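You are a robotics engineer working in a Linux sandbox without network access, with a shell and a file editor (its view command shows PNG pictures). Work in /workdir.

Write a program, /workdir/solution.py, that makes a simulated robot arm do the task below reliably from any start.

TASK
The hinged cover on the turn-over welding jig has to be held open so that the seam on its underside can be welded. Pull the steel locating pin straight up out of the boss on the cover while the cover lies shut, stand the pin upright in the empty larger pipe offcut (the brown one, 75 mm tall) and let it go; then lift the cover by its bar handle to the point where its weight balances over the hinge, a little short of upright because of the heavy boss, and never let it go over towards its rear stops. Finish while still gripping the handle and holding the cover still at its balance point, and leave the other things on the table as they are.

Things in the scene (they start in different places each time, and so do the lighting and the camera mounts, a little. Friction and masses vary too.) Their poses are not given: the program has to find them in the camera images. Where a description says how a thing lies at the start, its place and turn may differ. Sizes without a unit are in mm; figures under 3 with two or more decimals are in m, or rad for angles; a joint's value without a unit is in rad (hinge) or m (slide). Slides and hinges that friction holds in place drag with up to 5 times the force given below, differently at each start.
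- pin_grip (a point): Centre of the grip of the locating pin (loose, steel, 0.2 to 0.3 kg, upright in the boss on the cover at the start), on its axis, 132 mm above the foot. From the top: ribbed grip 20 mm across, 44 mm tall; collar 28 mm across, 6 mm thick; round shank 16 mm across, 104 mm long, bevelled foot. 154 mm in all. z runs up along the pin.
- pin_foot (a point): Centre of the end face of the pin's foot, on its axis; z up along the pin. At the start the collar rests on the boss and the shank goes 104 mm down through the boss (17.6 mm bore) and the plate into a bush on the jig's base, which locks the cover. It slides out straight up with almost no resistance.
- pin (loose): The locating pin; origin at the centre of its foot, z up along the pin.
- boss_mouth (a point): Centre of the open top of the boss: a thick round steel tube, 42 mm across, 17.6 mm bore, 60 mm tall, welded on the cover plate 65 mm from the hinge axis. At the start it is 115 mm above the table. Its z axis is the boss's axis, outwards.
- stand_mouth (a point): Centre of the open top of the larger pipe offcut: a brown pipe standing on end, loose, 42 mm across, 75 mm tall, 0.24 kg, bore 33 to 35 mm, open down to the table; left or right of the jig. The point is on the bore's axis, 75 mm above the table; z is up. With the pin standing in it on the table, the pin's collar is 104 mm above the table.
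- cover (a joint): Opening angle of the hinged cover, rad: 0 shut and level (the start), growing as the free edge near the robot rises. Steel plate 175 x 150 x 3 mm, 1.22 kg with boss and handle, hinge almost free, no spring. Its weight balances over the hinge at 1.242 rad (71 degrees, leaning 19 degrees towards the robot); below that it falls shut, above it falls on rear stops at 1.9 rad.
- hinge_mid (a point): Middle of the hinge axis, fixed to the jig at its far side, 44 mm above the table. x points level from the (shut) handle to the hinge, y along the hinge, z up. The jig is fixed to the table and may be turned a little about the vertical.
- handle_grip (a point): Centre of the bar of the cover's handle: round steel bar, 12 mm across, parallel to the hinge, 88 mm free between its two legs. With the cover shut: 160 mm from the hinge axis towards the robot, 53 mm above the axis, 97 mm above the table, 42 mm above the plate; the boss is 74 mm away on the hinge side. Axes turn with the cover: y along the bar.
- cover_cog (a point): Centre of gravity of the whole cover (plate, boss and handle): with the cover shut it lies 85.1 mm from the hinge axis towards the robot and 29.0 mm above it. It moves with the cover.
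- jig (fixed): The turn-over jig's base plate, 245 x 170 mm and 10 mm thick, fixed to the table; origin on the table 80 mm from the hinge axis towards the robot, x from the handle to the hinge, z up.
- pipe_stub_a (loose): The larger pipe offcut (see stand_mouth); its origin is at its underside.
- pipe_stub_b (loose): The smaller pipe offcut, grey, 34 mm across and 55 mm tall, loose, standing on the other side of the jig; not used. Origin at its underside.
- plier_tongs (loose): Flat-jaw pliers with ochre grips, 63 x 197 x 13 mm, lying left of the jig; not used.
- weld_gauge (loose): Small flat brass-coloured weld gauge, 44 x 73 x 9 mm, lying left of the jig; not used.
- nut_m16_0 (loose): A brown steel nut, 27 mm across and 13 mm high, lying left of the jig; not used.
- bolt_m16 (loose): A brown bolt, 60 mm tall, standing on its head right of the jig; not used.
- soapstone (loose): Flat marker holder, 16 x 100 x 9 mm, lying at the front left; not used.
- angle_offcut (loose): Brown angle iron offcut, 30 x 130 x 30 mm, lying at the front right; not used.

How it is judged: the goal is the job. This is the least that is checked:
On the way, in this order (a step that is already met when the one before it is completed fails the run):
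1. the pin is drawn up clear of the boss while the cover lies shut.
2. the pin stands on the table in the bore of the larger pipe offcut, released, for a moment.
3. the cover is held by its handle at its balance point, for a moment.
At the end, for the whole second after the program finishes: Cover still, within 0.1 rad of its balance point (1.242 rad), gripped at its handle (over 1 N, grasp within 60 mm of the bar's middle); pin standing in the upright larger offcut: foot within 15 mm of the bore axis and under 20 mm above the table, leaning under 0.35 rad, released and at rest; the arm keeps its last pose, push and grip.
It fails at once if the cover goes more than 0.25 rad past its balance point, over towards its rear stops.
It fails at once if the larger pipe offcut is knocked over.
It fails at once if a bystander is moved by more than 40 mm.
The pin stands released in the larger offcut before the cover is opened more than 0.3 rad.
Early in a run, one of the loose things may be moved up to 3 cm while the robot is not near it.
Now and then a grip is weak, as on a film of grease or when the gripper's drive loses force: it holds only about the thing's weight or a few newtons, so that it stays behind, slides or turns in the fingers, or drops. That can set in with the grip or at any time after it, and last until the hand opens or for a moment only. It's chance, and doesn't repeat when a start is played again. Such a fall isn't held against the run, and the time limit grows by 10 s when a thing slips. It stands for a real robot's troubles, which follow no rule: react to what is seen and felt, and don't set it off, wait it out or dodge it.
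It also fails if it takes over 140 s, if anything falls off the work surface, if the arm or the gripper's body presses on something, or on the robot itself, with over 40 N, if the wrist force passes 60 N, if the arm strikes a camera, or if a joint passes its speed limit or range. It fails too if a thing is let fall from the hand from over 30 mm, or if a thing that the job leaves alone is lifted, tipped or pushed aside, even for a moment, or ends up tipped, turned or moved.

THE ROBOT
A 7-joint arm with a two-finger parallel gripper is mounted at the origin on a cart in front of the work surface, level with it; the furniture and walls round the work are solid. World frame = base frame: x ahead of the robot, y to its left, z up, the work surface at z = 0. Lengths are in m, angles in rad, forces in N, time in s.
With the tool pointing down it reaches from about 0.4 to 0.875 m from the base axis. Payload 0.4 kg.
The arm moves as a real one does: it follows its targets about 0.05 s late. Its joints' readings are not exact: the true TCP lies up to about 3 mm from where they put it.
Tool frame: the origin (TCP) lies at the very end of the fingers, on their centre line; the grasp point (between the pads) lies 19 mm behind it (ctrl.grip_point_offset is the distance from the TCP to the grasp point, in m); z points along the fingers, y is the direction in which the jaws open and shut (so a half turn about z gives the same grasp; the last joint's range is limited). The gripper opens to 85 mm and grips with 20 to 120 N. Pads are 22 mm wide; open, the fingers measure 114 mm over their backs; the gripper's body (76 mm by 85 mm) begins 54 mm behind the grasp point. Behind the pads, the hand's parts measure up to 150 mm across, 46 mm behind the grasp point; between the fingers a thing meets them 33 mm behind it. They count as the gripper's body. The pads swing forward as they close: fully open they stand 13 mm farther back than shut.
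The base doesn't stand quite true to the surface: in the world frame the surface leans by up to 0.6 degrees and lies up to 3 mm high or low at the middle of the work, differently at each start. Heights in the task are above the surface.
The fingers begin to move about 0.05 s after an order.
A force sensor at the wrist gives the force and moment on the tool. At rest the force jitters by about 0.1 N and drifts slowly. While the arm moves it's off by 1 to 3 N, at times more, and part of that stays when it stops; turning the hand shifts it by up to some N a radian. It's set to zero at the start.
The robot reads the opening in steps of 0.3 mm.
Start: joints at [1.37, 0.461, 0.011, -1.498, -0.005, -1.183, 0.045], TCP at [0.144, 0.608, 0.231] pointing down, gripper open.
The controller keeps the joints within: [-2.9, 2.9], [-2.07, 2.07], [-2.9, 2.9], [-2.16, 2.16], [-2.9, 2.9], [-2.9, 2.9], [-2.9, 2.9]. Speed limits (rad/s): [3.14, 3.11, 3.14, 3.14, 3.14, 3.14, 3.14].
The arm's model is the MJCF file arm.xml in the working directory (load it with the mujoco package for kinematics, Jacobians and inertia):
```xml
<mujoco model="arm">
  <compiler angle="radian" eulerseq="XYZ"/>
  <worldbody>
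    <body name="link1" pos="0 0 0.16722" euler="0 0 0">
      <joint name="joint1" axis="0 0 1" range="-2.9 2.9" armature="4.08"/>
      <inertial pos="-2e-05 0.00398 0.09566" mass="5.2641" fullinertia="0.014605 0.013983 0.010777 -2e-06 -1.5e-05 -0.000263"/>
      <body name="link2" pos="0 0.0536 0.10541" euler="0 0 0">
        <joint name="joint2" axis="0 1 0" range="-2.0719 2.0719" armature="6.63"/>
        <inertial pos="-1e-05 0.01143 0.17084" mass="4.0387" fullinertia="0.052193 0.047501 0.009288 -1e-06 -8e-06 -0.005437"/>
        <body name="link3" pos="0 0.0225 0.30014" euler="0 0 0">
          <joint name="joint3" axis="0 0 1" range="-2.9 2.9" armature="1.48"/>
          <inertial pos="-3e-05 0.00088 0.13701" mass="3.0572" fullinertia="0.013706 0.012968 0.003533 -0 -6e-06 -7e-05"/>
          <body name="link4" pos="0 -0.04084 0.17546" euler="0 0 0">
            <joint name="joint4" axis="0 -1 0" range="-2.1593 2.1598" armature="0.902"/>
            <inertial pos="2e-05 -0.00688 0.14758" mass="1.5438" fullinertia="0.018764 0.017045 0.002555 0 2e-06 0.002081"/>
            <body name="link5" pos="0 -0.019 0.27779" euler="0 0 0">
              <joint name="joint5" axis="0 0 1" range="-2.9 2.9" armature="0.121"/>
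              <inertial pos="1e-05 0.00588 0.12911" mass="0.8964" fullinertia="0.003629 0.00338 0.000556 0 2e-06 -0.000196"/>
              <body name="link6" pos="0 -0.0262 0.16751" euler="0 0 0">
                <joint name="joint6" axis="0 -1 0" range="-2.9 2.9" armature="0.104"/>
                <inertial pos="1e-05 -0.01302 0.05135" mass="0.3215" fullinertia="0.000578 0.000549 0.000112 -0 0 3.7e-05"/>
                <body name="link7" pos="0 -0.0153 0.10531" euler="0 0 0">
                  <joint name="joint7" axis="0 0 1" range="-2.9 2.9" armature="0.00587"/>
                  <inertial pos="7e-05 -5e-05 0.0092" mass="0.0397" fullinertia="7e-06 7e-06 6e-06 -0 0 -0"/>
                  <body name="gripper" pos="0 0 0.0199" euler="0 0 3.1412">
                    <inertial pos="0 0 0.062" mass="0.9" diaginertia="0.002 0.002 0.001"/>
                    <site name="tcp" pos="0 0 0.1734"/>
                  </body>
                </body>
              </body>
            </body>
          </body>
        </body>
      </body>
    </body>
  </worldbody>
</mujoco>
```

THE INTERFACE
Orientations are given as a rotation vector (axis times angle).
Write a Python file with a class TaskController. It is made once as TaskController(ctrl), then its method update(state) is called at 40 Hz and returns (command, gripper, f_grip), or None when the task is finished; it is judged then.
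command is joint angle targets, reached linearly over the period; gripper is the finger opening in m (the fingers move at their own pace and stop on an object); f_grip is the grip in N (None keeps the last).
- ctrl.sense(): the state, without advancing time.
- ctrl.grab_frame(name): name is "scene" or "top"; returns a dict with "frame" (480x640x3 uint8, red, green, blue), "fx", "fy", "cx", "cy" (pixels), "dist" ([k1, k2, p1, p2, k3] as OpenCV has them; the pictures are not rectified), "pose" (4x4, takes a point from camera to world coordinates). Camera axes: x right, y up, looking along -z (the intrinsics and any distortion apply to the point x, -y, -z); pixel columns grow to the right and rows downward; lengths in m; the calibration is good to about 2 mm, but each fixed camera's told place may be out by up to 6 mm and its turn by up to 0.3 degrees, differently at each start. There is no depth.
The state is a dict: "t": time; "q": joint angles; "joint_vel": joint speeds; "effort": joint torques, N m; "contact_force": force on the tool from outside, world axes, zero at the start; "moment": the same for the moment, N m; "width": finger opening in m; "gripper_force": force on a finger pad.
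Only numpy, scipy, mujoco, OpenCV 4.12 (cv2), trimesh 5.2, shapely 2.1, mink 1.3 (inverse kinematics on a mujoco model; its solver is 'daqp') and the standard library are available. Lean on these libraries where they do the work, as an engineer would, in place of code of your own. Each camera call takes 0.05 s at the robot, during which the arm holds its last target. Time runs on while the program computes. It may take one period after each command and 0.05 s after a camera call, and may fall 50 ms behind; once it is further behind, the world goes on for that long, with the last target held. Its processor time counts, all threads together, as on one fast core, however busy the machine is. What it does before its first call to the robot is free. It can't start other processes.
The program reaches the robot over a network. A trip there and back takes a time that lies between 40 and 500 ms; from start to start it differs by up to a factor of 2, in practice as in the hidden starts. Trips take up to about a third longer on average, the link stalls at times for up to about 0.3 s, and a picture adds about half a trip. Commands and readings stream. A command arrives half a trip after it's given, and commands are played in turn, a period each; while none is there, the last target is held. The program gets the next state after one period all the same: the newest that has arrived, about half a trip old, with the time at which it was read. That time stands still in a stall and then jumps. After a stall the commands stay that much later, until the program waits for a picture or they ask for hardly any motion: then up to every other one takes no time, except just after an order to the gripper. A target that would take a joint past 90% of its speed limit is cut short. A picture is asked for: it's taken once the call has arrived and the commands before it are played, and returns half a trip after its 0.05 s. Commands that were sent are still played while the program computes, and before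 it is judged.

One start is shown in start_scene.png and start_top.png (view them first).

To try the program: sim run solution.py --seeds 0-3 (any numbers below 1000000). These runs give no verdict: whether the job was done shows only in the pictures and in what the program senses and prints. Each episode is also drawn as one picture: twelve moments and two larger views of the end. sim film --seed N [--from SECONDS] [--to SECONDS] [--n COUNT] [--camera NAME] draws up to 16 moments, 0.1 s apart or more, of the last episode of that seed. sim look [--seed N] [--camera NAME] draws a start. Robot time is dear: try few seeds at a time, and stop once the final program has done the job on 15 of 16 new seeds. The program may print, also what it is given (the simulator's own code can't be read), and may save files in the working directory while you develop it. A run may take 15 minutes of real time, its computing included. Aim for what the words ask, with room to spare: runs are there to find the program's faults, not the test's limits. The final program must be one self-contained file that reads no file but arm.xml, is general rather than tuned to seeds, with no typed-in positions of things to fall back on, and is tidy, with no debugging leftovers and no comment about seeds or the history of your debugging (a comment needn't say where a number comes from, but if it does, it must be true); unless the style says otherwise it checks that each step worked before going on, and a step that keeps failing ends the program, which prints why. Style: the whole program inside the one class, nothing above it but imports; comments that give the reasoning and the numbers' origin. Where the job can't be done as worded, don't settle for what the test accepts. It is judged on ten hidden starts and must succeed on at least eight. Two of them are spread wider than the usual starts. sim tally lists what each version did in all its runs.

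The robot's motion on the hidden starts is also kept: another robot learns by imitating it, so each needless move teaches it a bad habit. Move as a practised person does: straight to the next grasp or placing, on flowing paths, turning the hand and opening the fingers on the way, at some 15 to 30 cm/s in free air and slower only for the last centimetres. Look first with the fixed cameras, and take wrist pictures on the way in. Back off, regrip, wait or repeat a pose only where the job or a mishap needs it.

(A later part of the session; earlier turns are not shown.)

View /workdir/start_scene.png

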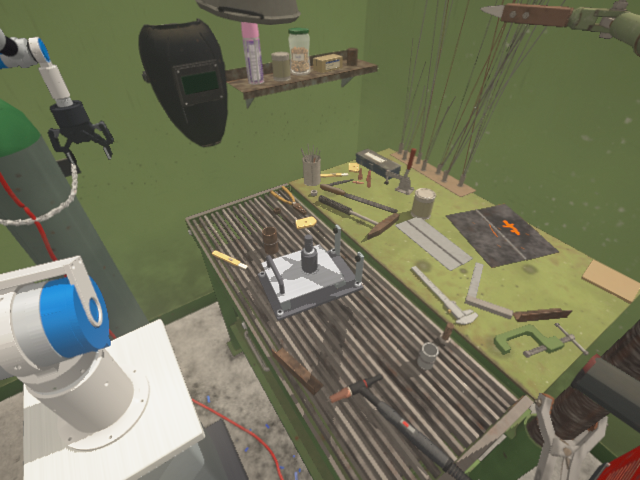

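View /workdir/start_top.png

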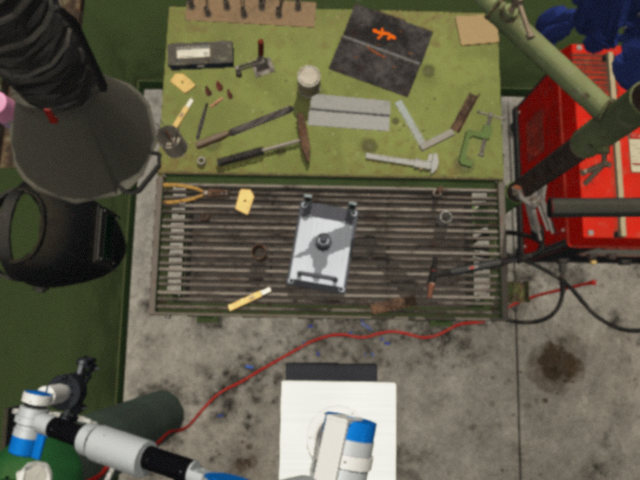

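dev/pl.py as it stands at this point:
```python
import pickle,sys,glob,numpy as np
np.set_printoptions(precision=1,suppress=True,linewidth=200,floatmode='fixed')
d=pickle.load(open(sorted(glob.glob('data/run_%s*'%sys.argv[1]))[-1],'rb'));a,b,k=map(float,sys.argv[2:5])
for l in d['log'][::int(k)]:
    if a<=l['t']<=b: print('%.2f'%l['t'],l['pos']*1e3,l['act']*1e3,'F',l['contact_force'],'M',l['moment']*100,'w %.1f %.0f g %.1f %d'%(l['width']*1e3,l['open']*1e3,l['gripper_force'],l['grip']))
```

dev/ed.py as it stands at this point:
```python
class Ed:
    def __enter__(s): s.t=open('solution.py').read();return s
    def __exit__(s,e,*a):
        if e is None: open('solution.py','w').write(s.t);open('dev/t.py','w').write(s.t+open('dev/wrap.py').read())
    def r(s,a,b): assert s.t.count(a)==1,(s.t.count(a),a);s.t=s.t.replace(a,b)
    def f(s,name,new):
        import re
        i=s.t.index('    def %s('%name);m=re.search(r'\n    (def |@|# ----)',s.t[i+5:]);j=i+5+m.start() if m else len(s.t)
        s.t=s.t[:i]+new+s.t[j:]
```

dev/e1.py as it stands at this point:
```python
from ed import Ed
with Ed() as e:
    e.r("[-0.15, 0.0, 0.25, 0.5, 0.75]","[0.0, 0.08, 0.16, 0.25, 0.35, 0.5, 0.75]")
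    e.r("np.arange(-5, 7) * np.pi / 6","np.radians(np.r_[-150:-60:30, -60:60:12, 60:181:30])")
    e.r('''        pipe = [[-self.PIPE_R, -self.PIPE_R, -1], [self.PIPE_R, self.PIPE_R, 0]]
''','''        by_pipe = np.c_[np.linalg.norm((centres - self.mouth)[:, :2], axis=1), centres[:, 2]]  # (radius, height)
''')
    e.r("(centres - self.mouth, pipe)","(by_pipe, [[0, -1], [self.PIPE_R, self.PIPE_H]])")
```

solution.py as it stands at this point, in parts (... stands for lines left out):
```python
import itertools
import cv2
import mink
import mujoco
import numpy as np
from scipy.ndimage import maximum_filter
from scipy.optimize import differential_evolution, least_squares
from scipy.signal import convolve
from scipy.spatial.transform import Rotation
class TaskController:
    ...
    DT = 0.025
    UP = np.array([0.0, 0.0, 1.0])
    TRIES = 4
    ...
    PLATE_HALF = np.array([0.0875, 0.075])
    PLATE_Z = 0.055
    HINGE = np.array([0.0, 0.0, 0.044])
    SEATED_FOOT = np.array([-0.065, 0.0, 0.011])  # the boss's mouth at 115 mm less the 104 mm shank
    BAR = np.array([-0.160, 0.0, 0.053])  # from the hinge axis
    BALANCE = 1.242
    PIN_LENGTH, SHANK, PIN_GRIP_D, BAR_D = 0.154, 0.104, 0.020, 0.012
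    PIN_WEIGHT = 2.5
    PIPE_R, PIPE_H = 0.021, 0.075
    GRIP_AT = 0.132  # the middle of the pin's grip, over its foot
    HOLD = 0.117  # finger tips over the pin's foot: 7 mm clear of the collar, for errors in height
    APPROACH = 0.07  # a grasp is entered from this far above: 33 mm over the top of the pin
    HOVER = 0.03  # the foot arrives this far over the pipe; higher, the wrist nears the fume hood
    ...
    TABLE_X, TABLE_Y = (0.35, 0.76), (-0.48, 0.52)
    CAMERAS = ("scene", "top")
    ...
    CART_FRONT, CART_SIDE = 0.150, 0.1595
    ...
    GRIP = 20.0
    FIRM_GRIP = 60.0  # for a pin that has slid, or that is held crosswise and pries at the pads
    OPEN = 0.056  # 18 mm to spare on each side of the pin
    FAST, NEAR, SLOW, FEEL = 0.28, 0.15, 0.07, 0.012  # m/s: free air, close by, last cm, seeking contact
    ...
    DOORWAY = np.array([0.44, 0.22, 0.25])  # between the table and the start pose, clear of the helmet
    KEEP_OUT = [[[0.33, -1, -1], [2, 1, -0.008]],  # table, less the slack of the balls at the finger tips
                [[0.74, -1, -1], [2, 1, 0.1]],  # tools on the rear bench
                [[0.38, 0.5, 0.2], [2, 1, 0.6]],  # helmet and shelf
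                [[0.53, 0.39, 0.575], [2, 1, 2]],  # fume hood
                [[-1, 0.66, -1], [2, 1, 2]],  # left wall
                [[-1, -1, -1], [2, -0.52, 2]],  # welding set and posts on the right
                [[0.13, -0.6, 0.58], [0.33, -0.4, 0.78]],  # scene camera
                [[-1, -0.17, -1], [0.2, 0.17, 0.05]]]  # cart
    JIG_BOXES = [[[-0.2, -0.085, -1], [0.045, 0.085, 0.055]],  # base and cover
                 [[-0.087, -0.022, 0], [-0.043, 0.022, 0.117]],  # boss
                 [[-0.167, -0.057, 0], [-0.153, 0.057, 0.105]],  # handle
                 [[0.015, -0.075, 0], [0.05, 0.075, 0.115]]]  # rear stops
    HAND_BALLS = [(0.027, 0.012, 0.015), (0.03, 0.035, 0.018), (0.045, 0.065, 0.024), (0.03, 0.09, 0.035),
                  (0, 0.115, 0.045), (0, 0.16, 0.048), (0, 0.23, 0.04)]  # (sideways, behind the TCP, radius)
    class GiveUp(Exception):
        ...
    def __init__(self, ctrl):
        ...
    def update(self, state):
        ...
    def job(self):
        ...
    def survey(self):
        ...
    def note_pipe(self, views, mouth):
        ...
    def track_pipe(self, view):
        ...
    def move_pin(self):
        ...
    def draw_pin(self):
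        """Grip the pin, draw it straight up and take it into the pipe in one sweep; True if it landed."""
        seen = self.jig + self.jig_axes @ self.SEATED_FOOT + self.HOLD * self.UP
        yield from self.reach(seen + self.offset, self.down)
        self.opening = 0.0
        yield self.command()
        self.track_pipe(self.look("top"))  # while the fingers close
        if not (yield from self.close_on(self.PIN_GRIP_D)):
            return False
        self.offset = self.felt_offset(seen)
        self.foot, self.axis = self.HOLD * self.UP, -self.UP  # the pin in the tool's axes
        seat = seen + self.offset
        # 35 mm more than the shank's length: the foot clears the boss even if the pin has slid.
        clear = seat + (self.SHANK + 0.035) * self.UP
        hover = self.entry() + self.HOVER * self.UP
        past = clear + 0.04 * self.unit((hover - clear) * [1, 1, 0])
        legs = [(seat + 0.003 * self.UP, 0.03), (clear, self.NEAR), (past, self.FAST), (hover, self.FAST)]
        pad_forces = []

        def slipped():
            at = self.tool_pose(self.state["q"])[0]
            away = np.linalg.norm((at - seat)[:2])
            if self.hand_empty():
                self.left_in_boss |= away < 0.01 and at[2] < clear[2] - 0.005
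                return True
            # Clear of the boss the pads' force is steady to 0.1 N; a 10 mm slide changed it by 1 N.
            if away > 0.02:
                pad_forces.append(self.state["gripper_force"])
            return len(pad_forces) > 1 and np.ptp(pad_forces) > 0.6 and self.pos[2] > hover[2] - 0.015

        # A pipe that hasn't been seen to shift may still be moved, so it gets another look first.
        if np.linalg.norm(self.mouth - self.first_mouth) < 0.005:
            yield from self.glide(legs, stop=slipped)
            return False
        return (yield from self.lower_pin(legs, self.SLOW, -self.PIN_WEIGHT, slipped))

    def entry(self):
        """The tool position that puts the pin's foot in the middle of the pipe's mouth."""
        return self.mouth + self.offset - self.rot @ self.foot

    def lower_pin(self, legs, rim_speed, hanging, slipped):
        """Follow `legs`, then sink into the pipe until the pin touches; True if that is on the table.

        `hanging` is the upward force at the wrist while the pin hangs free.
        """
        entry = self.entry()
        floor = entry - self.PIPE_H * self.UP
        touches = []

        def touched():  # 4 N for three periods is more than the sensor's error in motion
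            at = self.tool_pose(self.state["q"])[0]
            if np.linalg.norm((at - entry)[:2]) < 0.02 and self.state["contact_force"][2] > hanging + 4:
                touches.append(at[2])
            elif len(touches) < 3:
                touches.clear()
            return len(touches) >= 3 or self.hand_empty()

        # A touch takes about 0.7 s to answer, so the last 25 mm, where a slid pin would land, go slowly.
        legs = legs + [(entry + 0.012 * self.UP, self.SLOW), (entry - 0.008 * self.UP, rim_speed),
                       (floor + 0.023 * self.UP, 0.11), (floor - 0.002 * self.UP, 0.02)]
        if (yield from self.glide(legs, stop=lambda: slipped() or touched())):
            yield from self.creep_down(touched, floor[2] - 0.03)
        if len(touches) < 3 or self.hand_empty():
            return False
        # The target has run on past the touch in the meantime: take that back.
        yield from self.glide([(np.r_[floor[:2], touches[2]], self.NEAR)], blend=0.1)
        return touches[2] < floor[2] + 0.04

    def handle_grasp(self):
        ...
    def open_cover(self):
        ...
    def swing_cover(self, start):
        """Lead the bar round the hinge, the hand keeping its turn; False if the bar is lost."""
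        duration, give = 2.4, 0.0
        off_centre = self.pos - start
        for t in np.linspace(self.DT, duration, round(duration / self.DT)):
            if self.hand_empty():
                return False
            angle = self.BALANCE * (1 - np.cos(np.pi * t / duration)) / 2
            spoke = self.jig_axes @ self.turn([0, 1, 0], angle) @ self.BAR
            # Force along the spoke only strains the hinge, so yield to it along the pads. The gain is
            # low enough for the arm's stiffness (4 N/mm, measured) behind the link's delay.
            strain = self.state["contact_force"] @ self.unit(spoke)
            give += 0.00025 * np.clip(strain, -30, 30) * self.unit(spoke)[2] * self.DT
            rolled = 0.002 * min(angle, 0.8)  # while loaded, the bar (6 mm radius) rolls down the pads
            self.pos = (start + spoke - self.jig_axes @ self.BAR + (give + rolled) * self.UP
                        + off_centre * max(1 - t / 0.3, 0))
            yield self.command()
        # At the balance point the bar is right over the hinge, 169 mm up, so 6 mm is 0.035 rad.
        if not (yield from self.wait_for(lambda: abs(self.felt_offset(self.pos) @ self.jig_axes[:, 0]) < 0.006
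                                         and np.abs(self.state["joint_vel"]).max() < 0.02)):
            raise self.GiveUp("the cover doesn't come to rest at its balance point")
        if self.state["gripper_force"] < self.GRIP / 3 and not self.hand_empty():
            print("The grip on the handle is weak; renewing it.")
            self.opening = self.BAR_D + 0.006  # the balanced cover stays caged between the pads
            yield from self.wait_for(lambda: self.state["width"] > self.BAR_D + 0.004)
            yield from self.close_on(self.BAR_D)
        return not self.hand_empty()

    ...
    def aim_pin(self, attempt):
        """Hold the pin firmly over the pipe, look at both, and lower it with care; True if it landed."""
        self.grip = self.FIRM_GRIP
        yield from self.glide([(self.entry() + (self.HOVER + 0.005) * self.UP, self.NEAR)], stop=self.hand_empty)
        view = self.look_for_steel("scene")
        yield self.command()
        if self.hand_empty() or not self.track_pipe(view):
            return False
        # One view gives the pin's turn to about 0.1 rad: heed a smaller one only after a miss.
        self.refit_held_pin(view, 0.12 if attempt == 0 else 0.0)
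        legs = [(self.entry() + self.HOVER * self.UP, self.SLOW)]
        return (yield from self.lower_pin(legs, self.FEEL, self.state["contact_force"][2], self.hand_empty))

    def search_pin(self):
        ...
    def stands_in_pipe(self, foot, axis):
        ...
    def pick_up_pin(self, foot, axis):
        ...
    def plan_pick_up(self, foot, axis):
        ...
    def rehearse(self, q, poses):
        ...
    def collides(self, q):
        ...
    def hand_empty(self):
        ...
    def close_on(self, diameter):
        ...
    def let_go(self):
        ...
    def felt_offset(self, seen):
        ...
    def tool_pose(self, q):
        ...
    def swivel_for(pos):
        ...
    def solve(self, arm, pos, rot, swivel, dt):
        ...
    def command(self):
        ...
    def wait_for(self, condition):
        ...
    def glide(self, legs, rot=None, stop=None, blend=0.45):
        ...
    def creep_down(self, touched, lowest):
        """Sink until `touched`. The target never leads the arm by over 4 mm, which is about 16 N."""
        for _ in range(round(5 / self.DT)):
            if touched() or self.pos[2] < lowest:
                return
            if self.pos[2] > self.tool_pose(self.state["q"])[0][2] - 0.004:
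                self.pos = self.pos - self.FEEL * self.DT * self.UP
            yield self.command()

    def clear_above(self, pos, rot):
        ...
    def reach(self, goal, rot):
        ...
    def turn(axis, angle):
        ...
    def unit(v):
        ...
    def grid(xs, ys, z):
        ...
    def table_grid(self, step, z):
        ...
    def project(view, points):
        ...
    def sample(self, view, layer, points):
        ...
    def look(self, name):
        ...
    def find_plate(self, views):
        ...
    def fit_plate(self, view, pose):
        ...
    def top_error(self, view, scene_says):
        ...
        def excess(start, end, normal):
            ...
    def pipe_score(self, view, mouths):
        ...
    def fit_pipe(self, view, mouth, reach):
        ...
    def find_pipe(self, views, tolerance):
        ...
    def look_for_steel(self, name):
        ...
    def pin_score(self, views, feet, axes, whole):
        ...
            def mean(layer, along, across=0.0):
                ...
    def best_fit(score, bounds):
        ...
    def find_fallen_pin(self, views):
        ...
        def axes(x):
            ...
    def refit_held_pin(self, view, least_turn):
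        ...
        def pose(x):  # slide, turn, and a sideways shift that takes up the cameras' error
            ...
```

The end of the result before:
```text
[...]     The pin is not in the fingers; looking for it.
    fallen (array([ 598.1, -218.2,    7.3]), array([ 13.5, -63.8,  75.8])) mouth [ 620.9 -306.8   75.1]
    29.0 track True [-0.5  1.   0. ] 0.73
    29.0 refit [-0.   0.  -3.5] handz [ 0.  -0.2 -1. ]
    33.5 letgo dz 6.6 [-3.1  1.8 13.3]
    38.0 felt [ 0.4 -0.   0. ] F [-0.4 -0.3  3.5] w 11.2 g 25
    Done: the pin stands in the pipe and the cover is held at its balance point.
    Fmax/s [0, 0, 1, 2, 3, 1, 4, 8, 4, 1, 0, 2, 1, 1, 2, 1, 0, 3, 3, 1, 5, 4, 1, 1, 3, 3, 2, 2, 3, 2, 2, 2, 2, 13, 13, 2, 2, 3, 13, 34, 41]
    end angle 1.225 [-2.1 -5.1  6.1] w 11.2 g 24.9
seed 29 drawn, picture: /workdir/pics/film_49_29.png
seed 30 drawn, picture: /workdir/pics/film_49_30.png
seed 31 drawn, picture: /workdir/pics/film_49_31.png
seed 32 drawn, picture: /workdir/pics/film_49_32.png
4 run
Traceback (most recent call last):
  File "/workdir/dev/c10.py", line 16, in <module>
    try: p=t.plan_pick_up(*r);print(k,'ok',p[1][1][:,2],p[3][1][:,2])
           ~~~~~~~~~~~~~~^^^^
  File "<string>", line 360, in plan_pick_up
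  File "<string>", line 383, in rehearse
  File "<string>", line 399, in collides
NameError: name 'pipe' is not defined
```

```bash
cd /workdir; python dev/pl.py 8807539235 38 45 3; python dev/pl.py 7011625131 18.3 20 4
```

```text
38.00 [458.1 -27.5  75.1] [458.4 -27.4  75.3] F [-0.4 -0.3  3.5] M [-1.2 13.6  8.0] w 11.2 0 g 25.2 20
38.08 [458.5 -27.5  75.9] [458.4 -27.4  75.3] F [-0.5 -0.3  3.5] M [-1.4 12.9  8.1] w 11.2 0 g 25.2 20
38.15 [459.1 -27.6  77.6] [458.4 -27.4  75.3] F [-0.5 -0.3  3.5] M [-0.6 12.4  8.2] w 11.2 0 g 25.2 20
38.23 [460.1 -27.6  80.3] [458.4 -27.4  75.3] F [-0.4 -0.3  3.7] M [-1.5 12.6  8.0] w 11.2 0 g 25.2 20
38.29 [461.5 -27.8  83.9] [458.4 -27.4  75.3] F [-0.2 -0.3  3.6] M [-0.4 12.5  7.5] w 11.2 0 g 25.2 20
38.37 [463.3 -27.9  88.3] [458.4 -27.4  75.3] F [-0.2 -0.2  3.4] M [-1.2 11.3  9.2] w 11.2 0 g 25.2 20
38.42 [465.5 -28.1  93.5] [458.4 -27.4  75.3] F [-0.4 -0.2  3.6] M [-0.8 11.4  7.3] w 11.2 0 g 25.2 20
38.49 [468.3 -28.4  99.3] [458.4 -27.4  75.3] F [-0.1 -0.1  5.0] M [-0.1  9.6  8.0] w 11.2 0 g 25.3 20
38.59 [471.7 -28.7 105.7] [458.4 -27.4  75.3] F [-0.2 -0.2  4.9] M [1.5 9.3 8.5] w 11.2 0 g 25.3 20
38.67 [475.7 -29.1 112.6] [458.3 -27.4  75.3] F [-0.3 -0.1  4.9] M [ 0.7 10.2  7.5] w 11.2 0 g 25.3 20
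38.75 [480.4 -29.5 119.7] [458.3 -27.4  75.3] F [ 4.7 -1.0 -0.7] M [-11.7 -79.0   7.1] w 11.2 0 g 24.8 20
38.82 [485.7 -30.0 126.9] [458.4 -27.4  75.8] F [ 7.7 -2.0 -8.9] M [ -29.3 -126.7    8.2] w 11.2 0 g 24.1 20
38.83 [491.7 -30.5 134.1] [458.4 -27.4  76.0] F [ 7.6 -1.9 -9.3] M [ -30.8 -128.4    7.4] w 11.2 0 g 24.1 20
38.91 [498.3 -31.1 141.2] [458.9 -27.4  77.6] F [ 7.1 -3.1 -9.2] M [ -45.8 -115.0    8.4] w 11.2 0 g 24.1 20
39.03 [505.6 -31.8 148.0] [460.7 -27.6  83.0] F [  7.4  -6.6 -11.2] M [-103.1 -104.6    9.1] w 11.2 0 g 23.9 20
39.11 [513.3 -32.5 154.5] [462.6 -27.7  88.1] F [  6.8  -6.3 -11.8] M [-92.8 -85.3  10.8] w 11.2 0 g 23.8 20
39.18 [521.6 -33.2 160.6] [465.0 -27.9  93.9] F [  5.3  -6.3 -12.2] M [-106.4  -69.2   13.1] w 11.2 0 g 23.6 20
39.27 [530.1 -34.0 166.1] [468.5 -28.2 101.7] F [  4.3  -7.8 -11.3] M [-120.7  -52.3   14.8] w 11.2 0 g 23.6 20
39.35 [538.8 -34.8 171.1] [472.0 -28.5 108.4] F [ 3.0 -7.9 -9.5] M [-131.2  -23.8   15.9] w 11.2 0 g 23.6 20
39.41 [547.6 -35.6 175.4] [475.0 -28.8 113.7] F [ 0.7 -8.4 -9.1] M [-136.4    8.9   14.6] w 11.2 0 g 23.5 20
39.49 [556.4 -36.4 179.0] [479.8 -29.2 121.3] F [-3.5 -6.2 -6.5] M [-119.2   76.5   16.0] w 11.2 0 g 23.4 20
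39.57 [564.9 -37.1 182.0] [484.5 -29.7 128.2] F [-7.4 -6.4 -3.5] M [-103.4  141.4   14.7] w 11.2 0 g 23.7 20
39.64 [573.2 -37.9 184.5] [490.3 -30.2 135.6] F [-10.1  -6.4  -1.1] M [-98.0 190.2  15.6] w 11.2 0 g 23.7 20
39.72 [581.0 -38.6 186.6] [497.7 -30.9 144.0] F [-11.7  -5.3   1.2] M [-96.1 215.9  15.8] w 11.2 0 g 23.8 20
39.77 [588.2 -39.2 188.1] [504.3 -31.5 150.7] F [-12.1  -5.5   4.4] M [-85.6 237.4  14.4] w 11.2 0 g 23.9 20
39.85 [594.7 -39.8 189.3] [512.5 -32.2 158.0] F [-16.2  -4.1  10.2] M [-70.5 302.9  12.8] w 11.2 0 g 24.3 20
39.94 [600.5 -40.4 190.4] [522.3 -33.1 165.7] F [-21.5  -3.3  20.1] M [-45.4 401.9  11.9] w 11.2 0 g 25.2 20
40.01 [605.4 -40.8 191.4] [530.1 -33.9 171.0] F [-23.8  -2.5  27.6] M [-34.9 456.0  12.6] w 11.2 0 g 25.9 20
40.06 [609.5 -41.2 192.2] [536.5 -34.4 174.9] F [-24.6  -2.4  33.1] M [-31.4 477.8  13.2] w 11.2 0 g 26.4 20
40.13 [612.6 -41.5 192.8] [548.1 -35.4 180.3] F [-18.3  -3.0  30.3] M [-53.3 358.3   9.3] w 11.2 0 g 26.1 20
40.23 [614.8 -41.7 193.4] [561.7 -36.6 185.2] F [-13.1  -4.6  25.8] M [-68.9 259.8   7.9] w 11.2 0 g 25.9 20
40.27 [615.9 -41.8 193.9] [568.1 -37.2 187.1] F [-11.2  -4.7  24.5] M [-71.2 226.0   7.2] w 11.2 0 g 25.9 20
40.34 [616.2 -41.8 194.2] [576.1 -37.9 189.0] F [-9.6 -4.8 22.3] M [-76.7 187.9   5.8] w 11.2 0 g 25.8 20
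40.41 [616.2 -41.8 194.2] [583.3 -38.6 190.5] F [-7.5 -5.1 20.6] M [-80.9 156.9   6.0] w 11.2 0 g 25.7 20
40.45 [616.2 -41.8 194.2] [587.5 -39.0 191.1] F [-7.0 -5.1 19.1] M [-81.5 140.7   7.3] w 11.2 0 g 25.7 20
40.52 [616.2 -41.8 194.2] [594.2 -39.6 192.0] F [-5.0 -4.9 17.3] M [-86.2 115.3   6.8] w 11.2 0 g 25.6 20
40.69 [616.2 -41.8 194.2] [605.4 -40.6 192.9] F [-3.3 -5.4 12.1] M [-85.6  83.8   7.1] w 11.2 0 g 25.3 20
40.69 [616.2 -41.8 194.2] [605.4 -40.6 192.9] F [-3.3 -5.4 12.1] M [-85.6  83.8   7.1] w 11.2 0 g 25.3 20
40.69 [616.2 -41.8 194.2] [605.4 -40.6 192.9] F [-3.3 -5.4 12.1] M [-85.6  83.8   7.1] w 11.2 0 g 25.3 20
40.69 [616.2 -41.8 194.2] [605.4 -40.6 192.9] F [-3.3 -5.4 12.1] M [-85.6  83.8   7.1] w 11.2 0 g 25.3 20
40.99 [616.2 -41.8 194.2] [613.3 -41.3 193.1] F [-2.1 -5.1  6.1] M [-82.3  70.0   6.5] w 11.2 0 g 24.9 20
18.39 [532.7  -0.4 174.3] [466.1  -1.0 117.6] F [  1.5  -5.7 -11.6] M [-89.3 -13.7   9.1] w 11.2 0 g 28.8 25
18.49 [544.4  -0.2 179.3] [472.0  -0.8 126.4] F [-2.6 -5.3 -4.0] M [-84.4  72.9  11.1] w 11.2 0 g 29.1 25
18.60 [555.8  -0.0 183.1] [478.2  -0.7 134.6] F [-3.9 -5.2 -7.7] M [-98.4  81.0  11.9] w 11.2 0 g 28.7 25
18.68 [566.5   0.2 186.0] [484.2  -0.6 141.6] F [-6.3 -5.8 -6.1] M [-96.1 107.8  10.9] w 11.2 0 g 28.8 25
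18.78 [576.3   0.3 188.0] [494.4  -0.5 152.0] F [-6.8 -6.4 -1.8] M [-110.4  135.9   11.8] w 11.2 0 g 28.7 25
18.89 [584.9   0.4 189.4] [506.1  -0.3 162.0] F [-11.9  -6.4   5.9] M [-110.2  237.1   10.9] w 11.2 0 g 29.2 25
18.95 [592.1   0.6 190.5] [512.2  -0.2 166.5] F [-14.7  -6.1  11.6] M [-106.4  299.6   11.1] w 11.2 0 g 29.6 25
19.05 [597.7   0.6 191.3] [523.6  -0.1 174.0] F [-19.3  -5.5  22.7] M [-94.8 386.9   9.0] w 11.2 0 g 30.4 25
19.17 [601.7   0.7 192.1] [539.7   0.2 181.8] F [-15.6  -5.1  24.6] M [-87.6 325.6   4.3] w 11.2 0 g 30.8 25
19.25 [603.9   0.7 192.7] [551.5   0.3 185.9] F [-11.1  -5.7  21.7] M [-94.8 252.6   2.8] w 11.2 0 g 30.8 25
19.34 [604.4   0.7 193.0] [562.8   0.5 189.0] F [-9.9 -5.8 22.0] M [-97.0 204.5   1.4] w 11.2 0 g 31.0 25
19.43 [604.4   0.7 193.0] [572.0   0.6 190.9] F [-7.4 -5.8 20.3] M [-99.1 166.6   2.2] w 11.2 0 g 31.0 25
19.57 [604.4   0.7 193.0] [585.7   0.7 192.8] F [-4.1 -6.2 16.6] M [-103.9  117.4    3.7] w 11.2 0 g 31.0 25
19.69 [604.4   0.7 193.0] [593.6   0.8 193.3] F [-3.2 -6.1 13.5] M [-106.3   94.1    1.8] w 11.2 0 g 30.9 25
19.80 [604.4   0.7 193.0] [598.5   0.9 193.5] F [-2.6 -6.2 11.2] M [-107.2   82.0    3.1] w 11.2 0 g 30.8 25
19.90 [604.4   0.7 193.0] [601.3   0.9 193.6] F [-2.5 -6.2  9.2] M [-107.5   76.2    2.7] w 11.2 0 g 30.7 25
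20.00 [604.4   0.7 193.0] [602.2   0.9 193.6] F [-2.3 -6.2  8.6] M [-106.8   75.9    2.8] w 11.2 0 g 30.6 25
```

```bash
cd /workdir; cat > dev/e1.py <<'E'
from ed import Ed
with Ed() as e:
    e.r("duration, give = 2.4, 0.0","duration, give = 2.6, 0.0")
    e.r('''            # Force along the spoke only strains the hinge, so yield to it along the pads. The gain is
            # low enough for the arm's stiffness (4 N/mm, measured) behind the link's delay.
''','''            # Force along the spoke only strains the hinge. Beyond the usual 15 N, yield to it along the
            # pads, with a gain low enough for the arm's stiffness (4 N/mm, measured) behind the link's delay.
''')
    e.r("np.clip(strain, -30, 30)","(strain - np.clip(strain, -15, 15))")
    e.r("rolled = 0.002 *","rolled = 0.0025 *")
    e.r(" and np.ptp(pad_forces) > 0.6 and self.pos[2] > hover[2] - 0.015"," and np.ptp(pad_forces) > 0.6")
    e.r("self.lower_pin(legs, self.SLOW, -self.PIN_WEIGHT, slipped)","self.lower_pin(legs, -self.PIN_WEIGHT, slipped, careful=False)")
    e.r('self.lower_pin(legs, self.FEEL, self.state["contact_force"][2], self.hand_empty)','self.lower_pin(legs, self.state["contact_force"][2], self.hand_empty, careful=True)')
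    e.r("legs, rim_speed, hanging, slipped):","legs, hanging, slipped, careful):")
    i=e.t.index("        # A touch takes about");j=e.t.index("        if len(touches) < 3 or")
    e.t=e.t[:i]+'''        def interrupt():  # after a slip, stop short of the pipe to aim again, or inside it to go on by feel
            return touched() or (slipped() and not floor[2] + 0.045 < self.pos[2] < entry[2] + 0.02)

        # A touch takes about 0.7 s to answer, and the pin can slide 37 mm in the pads: so the last
        # 37 mm, where it could land, go slowly.
        rim_speed, landing_speed = (self.FEEL, self.FEEL) if careful else (self.SLOW, 0.018)
        legs = legs + [(entry + 0.012 * self.UP, self.SLOW), (entry - 0.008 * self.UP, rim_speed),
                       (floor + 0.037 * self.UP, 0.11), (floor - 0.001 * self.UP, landing_speed)]
        yield from self.glide(legs, stop=interrupt)
        if np.linalg.norm(self.pos - floor) < self.PIPE_H:
            yield from self.creep_down(touched, floor[2] - 0.03)
'''+e.t[j:]
    e.r("range(round(5 / self.DT))","range(round(12 / self.DT))")
E
python dev/e1.py; cat solution.py | sed -n 1,260p; awk 'length>120' solution.py; sim run dev/t.py --seeds 40-43 | grep -v -e printed -e drawn
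```

```text
import itertools

import cv2
import mink
import mujoco
import numpy as np
from scipy.ndimage import maximum_filter
from scipy.optimize import differential_evolution, least_squares
from scipy.signal import convolve
from scipy.spatial.transform import Rotation


class TaskController:
    """Draw the locating pin, stand it in the brown pipe, then hold the cover at its balance point.

    The cameras' told poses are several mm out, but the place of one thing relative to another is
    good to about 2 mm. So the jig is found by sight and corrected by feel when the fingers close on
    the pin, and the pipe and the handle are then reached relative to it.

    The job is a generator that yields one command a period. Sizes are from the task's description
    unless a comment says otherwise.
    """

    DT = 0.025
    UP = np.array([0.0, 0.0, 1.0])
    TRIES = 4

    # The jig, in its own axes (x from the handle to the hinge), from the table under the hinge.
    PLATE_HALF = np.array([0.0875, 0.075])
    PLATE_Z = 0.055
    HINGE = np.array([0.0, 0.0, 0.044])
    SEATED_FOOT = np.array([-0.065, 0.0, 0.011])  # the boss's mouth at 115 mm less the 104 mm shank
    BAR = np.array([-0.160, 0.0, 0.053])  # from the hinge axis
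    BALANCE = 1.242

    PIN_LENGTH, SHANK, PIN_GRIP_D, BAR_D = 0.154, 0.104, 0.020, 0.012
    PIN_WEIGHT = 2.5
    PIPE_R, PIPE_H = 0.021, 0.075
    GRIP_AT = 0.132  # the middle of the pin's grip, over its foot
    HOLD = 0.117  # finger tips over the pin's foot: 7 mm clear of the collar, for errors in height
    APPROACH = 0.07  # a grasp is entered from this far above: 33 mm over the top of the pin
    HOVER = 0.03  # the foot arrives this far over the pipe; higher, the wrist nears the fume hood

    # Where things are looked for: the extent of the slatted table in the top picture.
    TABLE_X, TABLE_Y = (0.35, 0.76), (-0.48, 0.52)
    CAMERAS = ("scene", "top")
    # The white top of the robot's own cart serves as a calibration mark (size measured in pictures).
    CART_FRONT, CART_SIDE = 0.150, 0.1595

    # 20 N carries the 3 N pin and the handle's 6 N with ease, and still lets the bar turn in the pads.
    GRIP = 20.0
    FIRM_GRIP = 60.0  # for a pin that has slid, or that is held crosswise and pries at the pads
    OPEN = 0.056  # 18 mm to spare on each side of the pin
    FAST, NEAR, SLOW, FEEL = 0.28, 0.15, 0.07, 0.012  # m/s: free air, close by, last cm, seeking contact

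    # Only for fetching a dropped pin. The booth's fittings were measured roughly in the pictures.
    DOORWAY = np.array([0.44, 0.22, 0.25])  # between the table and the start pose, clear of the helmet
    KEEP_OUT = [[[0.33, -1, -1], [2, 1, -0.008]],  # table, less the slack of the balls at the finger tips
                [[0.74, -1, -1], [2, 1, 0.1]],  # tools on the rear bench
                [[0.38, 0.5, 0.2], [2, 1, 0.6]],  # helmet and shelf
                [[0.53, 0.39, 0.575], [2, 1, 2]],  # fume hood
                [[-1, 0.66, -1], [2, 1, 2]],  # left wall
                [[-1, -1, -1], [2, -0.52, 2]],  # welding set and posts on the right
                [[0.13, -0.6, 0.58], [0.33, -0.4, 0.78]],  # scene camera
                [[-1, -0.17, -1], [0.2, 0.17, 0.05]]]  # cart
    JIG_BOXES = [[[-0.2, -0.085, -1], [0.045, 0.085, 0.055]],  # base and cover
                 [[-0.087, -0.022, 0], [-0.043, 0.022, 0.117]],  # boss
                 [[-0.167, -0.057, 0], [-0.153, 0.057, 0.105]],  # handle
                 [[0.015, -0.075, 0], [0.05, 0.075, 0.115]]]  # rear stops
    HAND_BALLS = [(0.027, 0.012, 0.015), (0.03, 0.035, 0.018), (0.045, 0.065, 0.024), (0.03, 0.09, 0.035),
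                  (0, 0.115, 0.045), (0, 0.16, 0.048), (0, 0.23, 0.04)]  # (sideways, behind the TCP, radius)

    class GiveUp(Exception):
        """A step failed for good; the text says why."""

    def __init__(self, ctrl):
        self.ctrl = ctrl
        cv2.setNumThreads(1)
        self.model = mujoco.MjModel.from_xml_path("arm.xml")
        self.data = mujoco.MjData(self.model)
        self.arm = mink.Configuration(self.model)
        self.tool_task = mink.FrameTask("tcp", "site", position_cost=1.0, orientation_cost=0.3)
        # The spare seventh freedom is settled by giving joint 3, the elbow's swivel, a target.
        self.swivel_task = mink.PostureTask(self.model, cost=[0, 0, 0.02, 0, 0, 0, 0])
        self.limits = [mink.ConfigurationLimit(self.model, min_distance_from_limits=0.03),
                       mink.VelocityLimit(self.model, {f"joint{i}": 2.0 for i in range(1, 8)})]
        self.opening, self.grip = self.OPEN, self.GRIP
        self.steps = self.job()

    def update(self, state):
        self.state = state
        try:
            return next(self.steps, None)
        except self.GiveUp as reason:
            print(f"Stopped: {reason}")
            return None

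    # ------------------------------------------------------------------ the job

    def job(self):
        self.arm.update(self.state["q"])
        self.pos, self.rot = self.tool_pose(self.state["q"])
        self.home, self.swivel = self.pos, self.state["q"][2]
        self.survey()
        yield from self.move_pin()
        yield from self.open_cover()
        print("Done: the pin stands in the pipe and the cover is held at its balance point.")

    def survey(self):
        """Find the jig and the pipe while the arm is still out of the picture."""
        for attempt in range(self.TRIES):
            self.eye_shift = {name: np.zeros(3) for name in self.CAMERAS}
            views = [self.look(name) for name in self.CAMERAS]
            rough = self.find_plate(views)
            if rough is None:
                continue
            poses = [self.fit_plate(view, rough) for view in views]
            pose = np.r_[poses[1][:2] + self.top_error(views[1], poses[0][1] - poses[1][1]),
                         (poses[0][2] + poses[1][2]) / 2]
            # Shift each camera so that both see the jig in the same place.
            for view, own in zip(views, poses):
                self.eye_shift[view["name"]] = np.r_[(pose - own)[:2], 0]
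                view["eye"] = view["eye"] + self.eye_shift[view["name"]]
            self.yaw = pose[2]
            self.jig_axes = self.turn(self.UP, self.yaw)
            self.jig = np.r_[pose[:2], 0] + self.jig_axes[:, 0] * self.PLATE_HALF[0]
            mouth = self.find_pipe(views, 0.009 + 0.004 * attempt)
            if mouth is not None:
                break
        else:
            raise self.GiveUp("the jig or the brown pipe can't be found in the pictures")
        self.first = {view["name"]: view for view in views}
        self.note_pipe(views, mouth)
        self.offset = np.zeros(3)  # where the arm feels a thing, less where the cameras see it
        # One hand pose serves throughout: pointing down, jaws across the hinge. Of its two half
        # turns, take the one near the start unless joint 7 would run out of range at the pipe.
        sign = 1 if np.arctan2(self.mouth[1], self.mouth[0]) - self.yaw - np.pi / 2 > -2.75 else -1
        self.down = self.jig_axes @ np.array([[0, sign, 0], [sign, 0, 0], [0, 0, -1.0]])

    def note_pipe(self, views, mouth):
        """Keep the pipe's place, and where each camera alone puts it, to measure later shifts from."""
        self.mouth = self.first_mouth = mouth
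        self.pipe_seen = {view["name"]: self.fit_pipe(view, mouth, 0.006)[1] for view in views}

    def track_pipe(self, view):
        """The pipe may be moved by up to 3 cm: add its shift as this camera sees it."""
        before = self.pipe_seen[view["name"]]
        score, now = self.fit_pipe(view, before, 0.04)
        if score > 0.25:
            self.mouth = self.first_mouth + now - before
        return score > 0.25

    def move_pin(self):
        """Bring the pin from the boss into the pipe, and fetch it again wherever a slip leaves it."""
        fallen = None
        for _ in range(self.TRIES):
            self.left_in_boss = False
            if fallen is None:
                landed = yield from self.draw_pin()
            else:
                landed = False
                yield from self.pick_up_pin(*fallen)
            for attempt in range(self.TRIES):
                if not (landed or self.hand_empty()):
                    landed = yield from self.aim_pin(attempt)
            if landed:
                yield from self.let_go()
                return
            if not self.hand_empty():
                raise self.GiveUp("the pin won't go into the pipe's bore")
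            if self.left_in_boss:
                print("The pin slipped and stayed in the boss; gripping it again.")
                continue
            print("The pin is not in the fingers; looking for it.")
            fallen = yield from self.search_pin()
            if fallen is not None and self.stands_in_pipe(*fallen):
                return
        raise self.GiveUp("the pin keeps escaping the fingers")

    def draw_pin(self):
        """Grip the pin, draw it straight up and take it into the pipe in one sweep; True if it landed."""
        seen = self.jig + self.jig_axes @ self.SEATED_FOOT + self.HOLD * self.UP
        yield from self.reach(seen + self.offset, self.down)
        self.opening = 0.0
        yield self.command()
        self.track_pipe(self.look("top"))  # while the fingers close
        if not (yield from self.close_on(self.PIN_GRIP_D)):
            return False
        self.offset = self.felt_offset(seen)
        self.foot, self.axis = self.HOLD * self.UP, -self.UP  # the pin in the tool's axes
        seat = seen + self.offset
        # 35 mm more than the shank's length: the foot clears the boss even if the pin has slid.
        clear = seat + (self.SHANK + 0.035) * self.UP
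        hover = self.entry() + self.HOVER * self.UP
        past = clear + 0.04 * self.unit((hover - clear) * [1, 1, 0])
        legs = [(seat + 0.003 * self.UP, 0.03), (clear, self.NEAR), (past, self.FAST), (hover, self.FAST)]
        pad_forces = []

        def slipped():
            at = self.tool_pose(self.state["q"])[0]
            away = np.linalg.norm((at - seat)[:2])
            if self.hand_empty():
                self.left_in_boss |= away < 0.01 and at[2] < clear[2] - 0.005
                return True
            # Clear of the boss the pads' force is steady to 0.1 N; a 10 mm slide changed it by 1 N.
            if away > 0.02:
                pad_forces.append(self.state["gripper_force"])
            return len(pad_forces) > 1 and np.ptp(pad_forces) > 0.6

        # A pipe that hasn't been seen to shift may still be moved, so it gets another look first.
        if np.linalg.norm(self.mouth - self.first_mouth) < 0.005:
            yield from self.glide(legs, stop=slipped)
            return False
        return (yield from self.lower_pin(legs, -self.PIN_WEIGHT, slipped, careful=False))

    def entry(self):
        """The tool position that puts the pin's foot in the middle of the pipe's mouth."""
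        return self.mouth + self.offset - self.rot @ self.foot

    def lower_pin(self, legs, hanging, slipped, careful):
        """Follow `legs`, then sink into the pipe until the pin touches; True if that is on the table.

        `hanging` is the upward force at the wrist while the pin hangs free.
        """
        entry = self.entry()
        floor = entry - self.PIPE_H * self.UP
        touches = []

        def touched():  # 4 N for three periods is more than the sensor's error in motion
            at = self.tool_pose(self.state["q"])[0]
            if np.linalg.norm((at - entry)[:2]) < 0.02 and self.state["contact_force"][2] > hanging + 4:
                touches.append(at[2])
            elif len(touches) < 3:
                touches.clear()
            return len(touches) >= 3 or self.hand_empty()

        def interrupt():  # after a slip, stop short of the pipe to aim again, or inside it to go on by feel
            return touched() or (slipped() and not floor[2] + 0.045 < self.pos[2] < entry[2] + 0.02)

        # A touch takes about 0.7 s to answer, and the pin can slide 37 mm in the pads: so the last
        # 37 mm, where it could land, go slowly.
        rim_speed, landing_speed = (self.FEEL, self.FEEL) if careful else (self.SLOW, 0.018)
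        legs = legs + [(entry + 0.012 * self.UP, self.SLOW), (entry - 0.008 * self.UP, rim_speed),
                       (floor + 0.037 * self.UP, 0.11), (floor - 0.001 * self.UP, landing_speed)]
        yield from self.glide(legs, stop=interrupt)
        if np.linalg.norm(self.pos - floor) < self.PIPE_H:
            yield from self.creep_down(touched, floor[2] - 0.03)
        if len(touches) < 3 or self.hand_empty():
            return False
        # The target has run on past the touch in the meantime: take that back.
        yield from self.glide([(np.r_[floor[:2], touches[2]], self.NEAR)], blend=0.1)
        return touches[2] < floor[2] + 0.04

    def handle_grasp(self):
        """The tool pose for the shut cover's handle, as the cameras see it."""
        bar = self.jig + self.HINGE + self.jig_axes @ self.BAR
        # Nearer than 0.46 m the elbow folds close to its limit: lean the 0.3 m long hand outwards.
        rot = self.turn(self.jig_axes[:, 1], max(0.46 - np.hypot(*bar[:2]), 0) / 0.3) @ self.down
        return bar + 0.022 * rot[:, 2], rot  # a little deep in the pads, as the bar rolls towards the tips

seed 40: ran (20.92 s, 0.07 s of it while the program computed)
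  peaks (forces smoothed over 0.04 s; joint_speed as a share of its limit): {'wrist_N': 19.02, 'joint_speed': 0.18}
    id 8966490816
    jig [656.3   5.    0. ] -0.222 cam [8.1 6.8 0. ] mouth [ 573.8 -379.7   73.5] bias [ 1. -2.  0.]
    4.9 track True [ 2.5 22.   0. ] 0.58
    5.7 felt [ 0.2 -0.1  0. ] F [-0.4 -0.   4.1] w 19.3 g 24
    11.7 letgo dz 3.5 [-2.5  1.8 15.8]
    16.2 felt [ 1.2 -0.3  0. ] F [1.  1.6 3.5] w 11.2 g 27
    Done: the pin stands in the pipe and the cover is held at its balance point.
    Fmax/s [0, 1, 2, 3, 2, 4, 9, 5, 3, 3, 2, 17, 16, 2, 1, 8, 14, 16, 19, 8]
    end angle 1.228 [-1.2  3.3  7.6] w 11.2 g 26.0
seed 41: ran (24.9 s, 0.11 s of it while the program computed)
  peaks (forces smoothed over 0.04 s; joint_speed as a share of its limit): {'wrist_N': 19.23, 'joint_speed': 0.23}
    id 8966363958
    jig [668.1  45.8   0. ] 0.163 cam [ 5.5 -2.5  0. ] mouth [587.2 395.6  75.3] bias [1. 1. 0.]
    7.0 track True [14.5 -4.5  0. ] 0.57
    8.0 felt [-0.1 -0.  -0. ] F [-0.9 -0.6  3.5] w 19.3 g 24
    15.1 letgo dz -3.9 [-1.4 -0.6  4.9]
    19.7 felt [-1.  -0.2 -0. ] F [-3.2 -0.5  9.4] w 11.5 g 25
    Done: the pin stands in the pipe and the cover is held at its balance point.
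    Fmax/s [0, 0, 0, 0, 4, 1, 1, 3, 3, 7, 3, 3, 3, 2, 6, 20, 1, 2, 3, 16, 13, 16, 9]
    end angle 1.238 [-2.5  6.4  0.8] w 11.5 g 20.9
seed 42: ran (21.51 s, 0.07 s of it while the program computed)
  peaks (forces smoothed over 0.04 s; joint_speed as a share of its limit): {'wrist_N': 15.09, 'joint_speed': 0.22}
    id 8966369191
    jig [661.2  -1.    0. ] 0.095 cam [-0.8  3.5  0. ] mouth [ 630.2 -239.9   75.4] bias [1.5 0.  0. ]
    5.1 track True [ 10.5 -19.5   0. ] 0.59
    6.0 felt [-0.4 -0.  -0. ] F [-2.5  0.4  4.5] w 19.3 g 23
    12.4 letgo dz -1.6 [-2.3  0.8 14.4]
    16.6 felt [-1.3 -0.1 -0. ] F [-3.6  1.9 11.3] w 11.5 g 25
    Done: the pin stands in the pipe and the cover is held at its balance point.
    Fmax/s [0, 1, 1, 1, 3, 5, 7, 7, 4, 2, 2, 2, 15, 2, 1, 1, 15, 13, 12, 10]
    end angle 1.236 [-1.9  6.6  2.4] w 11.5 g 21.5
seed 43: ran (20.24 s, 0.06 s of it while the program computed)
  peaks (forces smoothed over 0.04 s; joint_speed as a share of its limit): {'wrist_N': 20.15, 'joint_speed': 0.24}
    id 8966587974
    jig [654.2 -38.4   0. ] 0.172 cam [ 0.9 -0.5  0. ] mouth [ 570.  -252.2   73.9] bias [ 0. -1.  0.]
    5.2 track True [ 0.  26.5  0. ] 0.54
    6.1 felt [-0.7 -0.1 -0. ] F [-3.2  0.8  5.2] w 19.3 g 24
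    11.6 letgo dz 1.5 [-2.6  0.8 11.2]
    15.3 felt [-1.5 -0.3 -0. ] F [-3.6  0.4 10.8] w 11.5 g 25
    Done: the pin stands in the pipe and the cover is held at its balance point.
    Fmax/s [0, 1, 3, 1, 1, 5, 6, 6, 3, 2, 2, 21, 16, 2, 1, 16, 13, 16, 7]
    end angle 1.260 [-1.8  1.3  5.5] w 11.5 g 21.7
4 run
```

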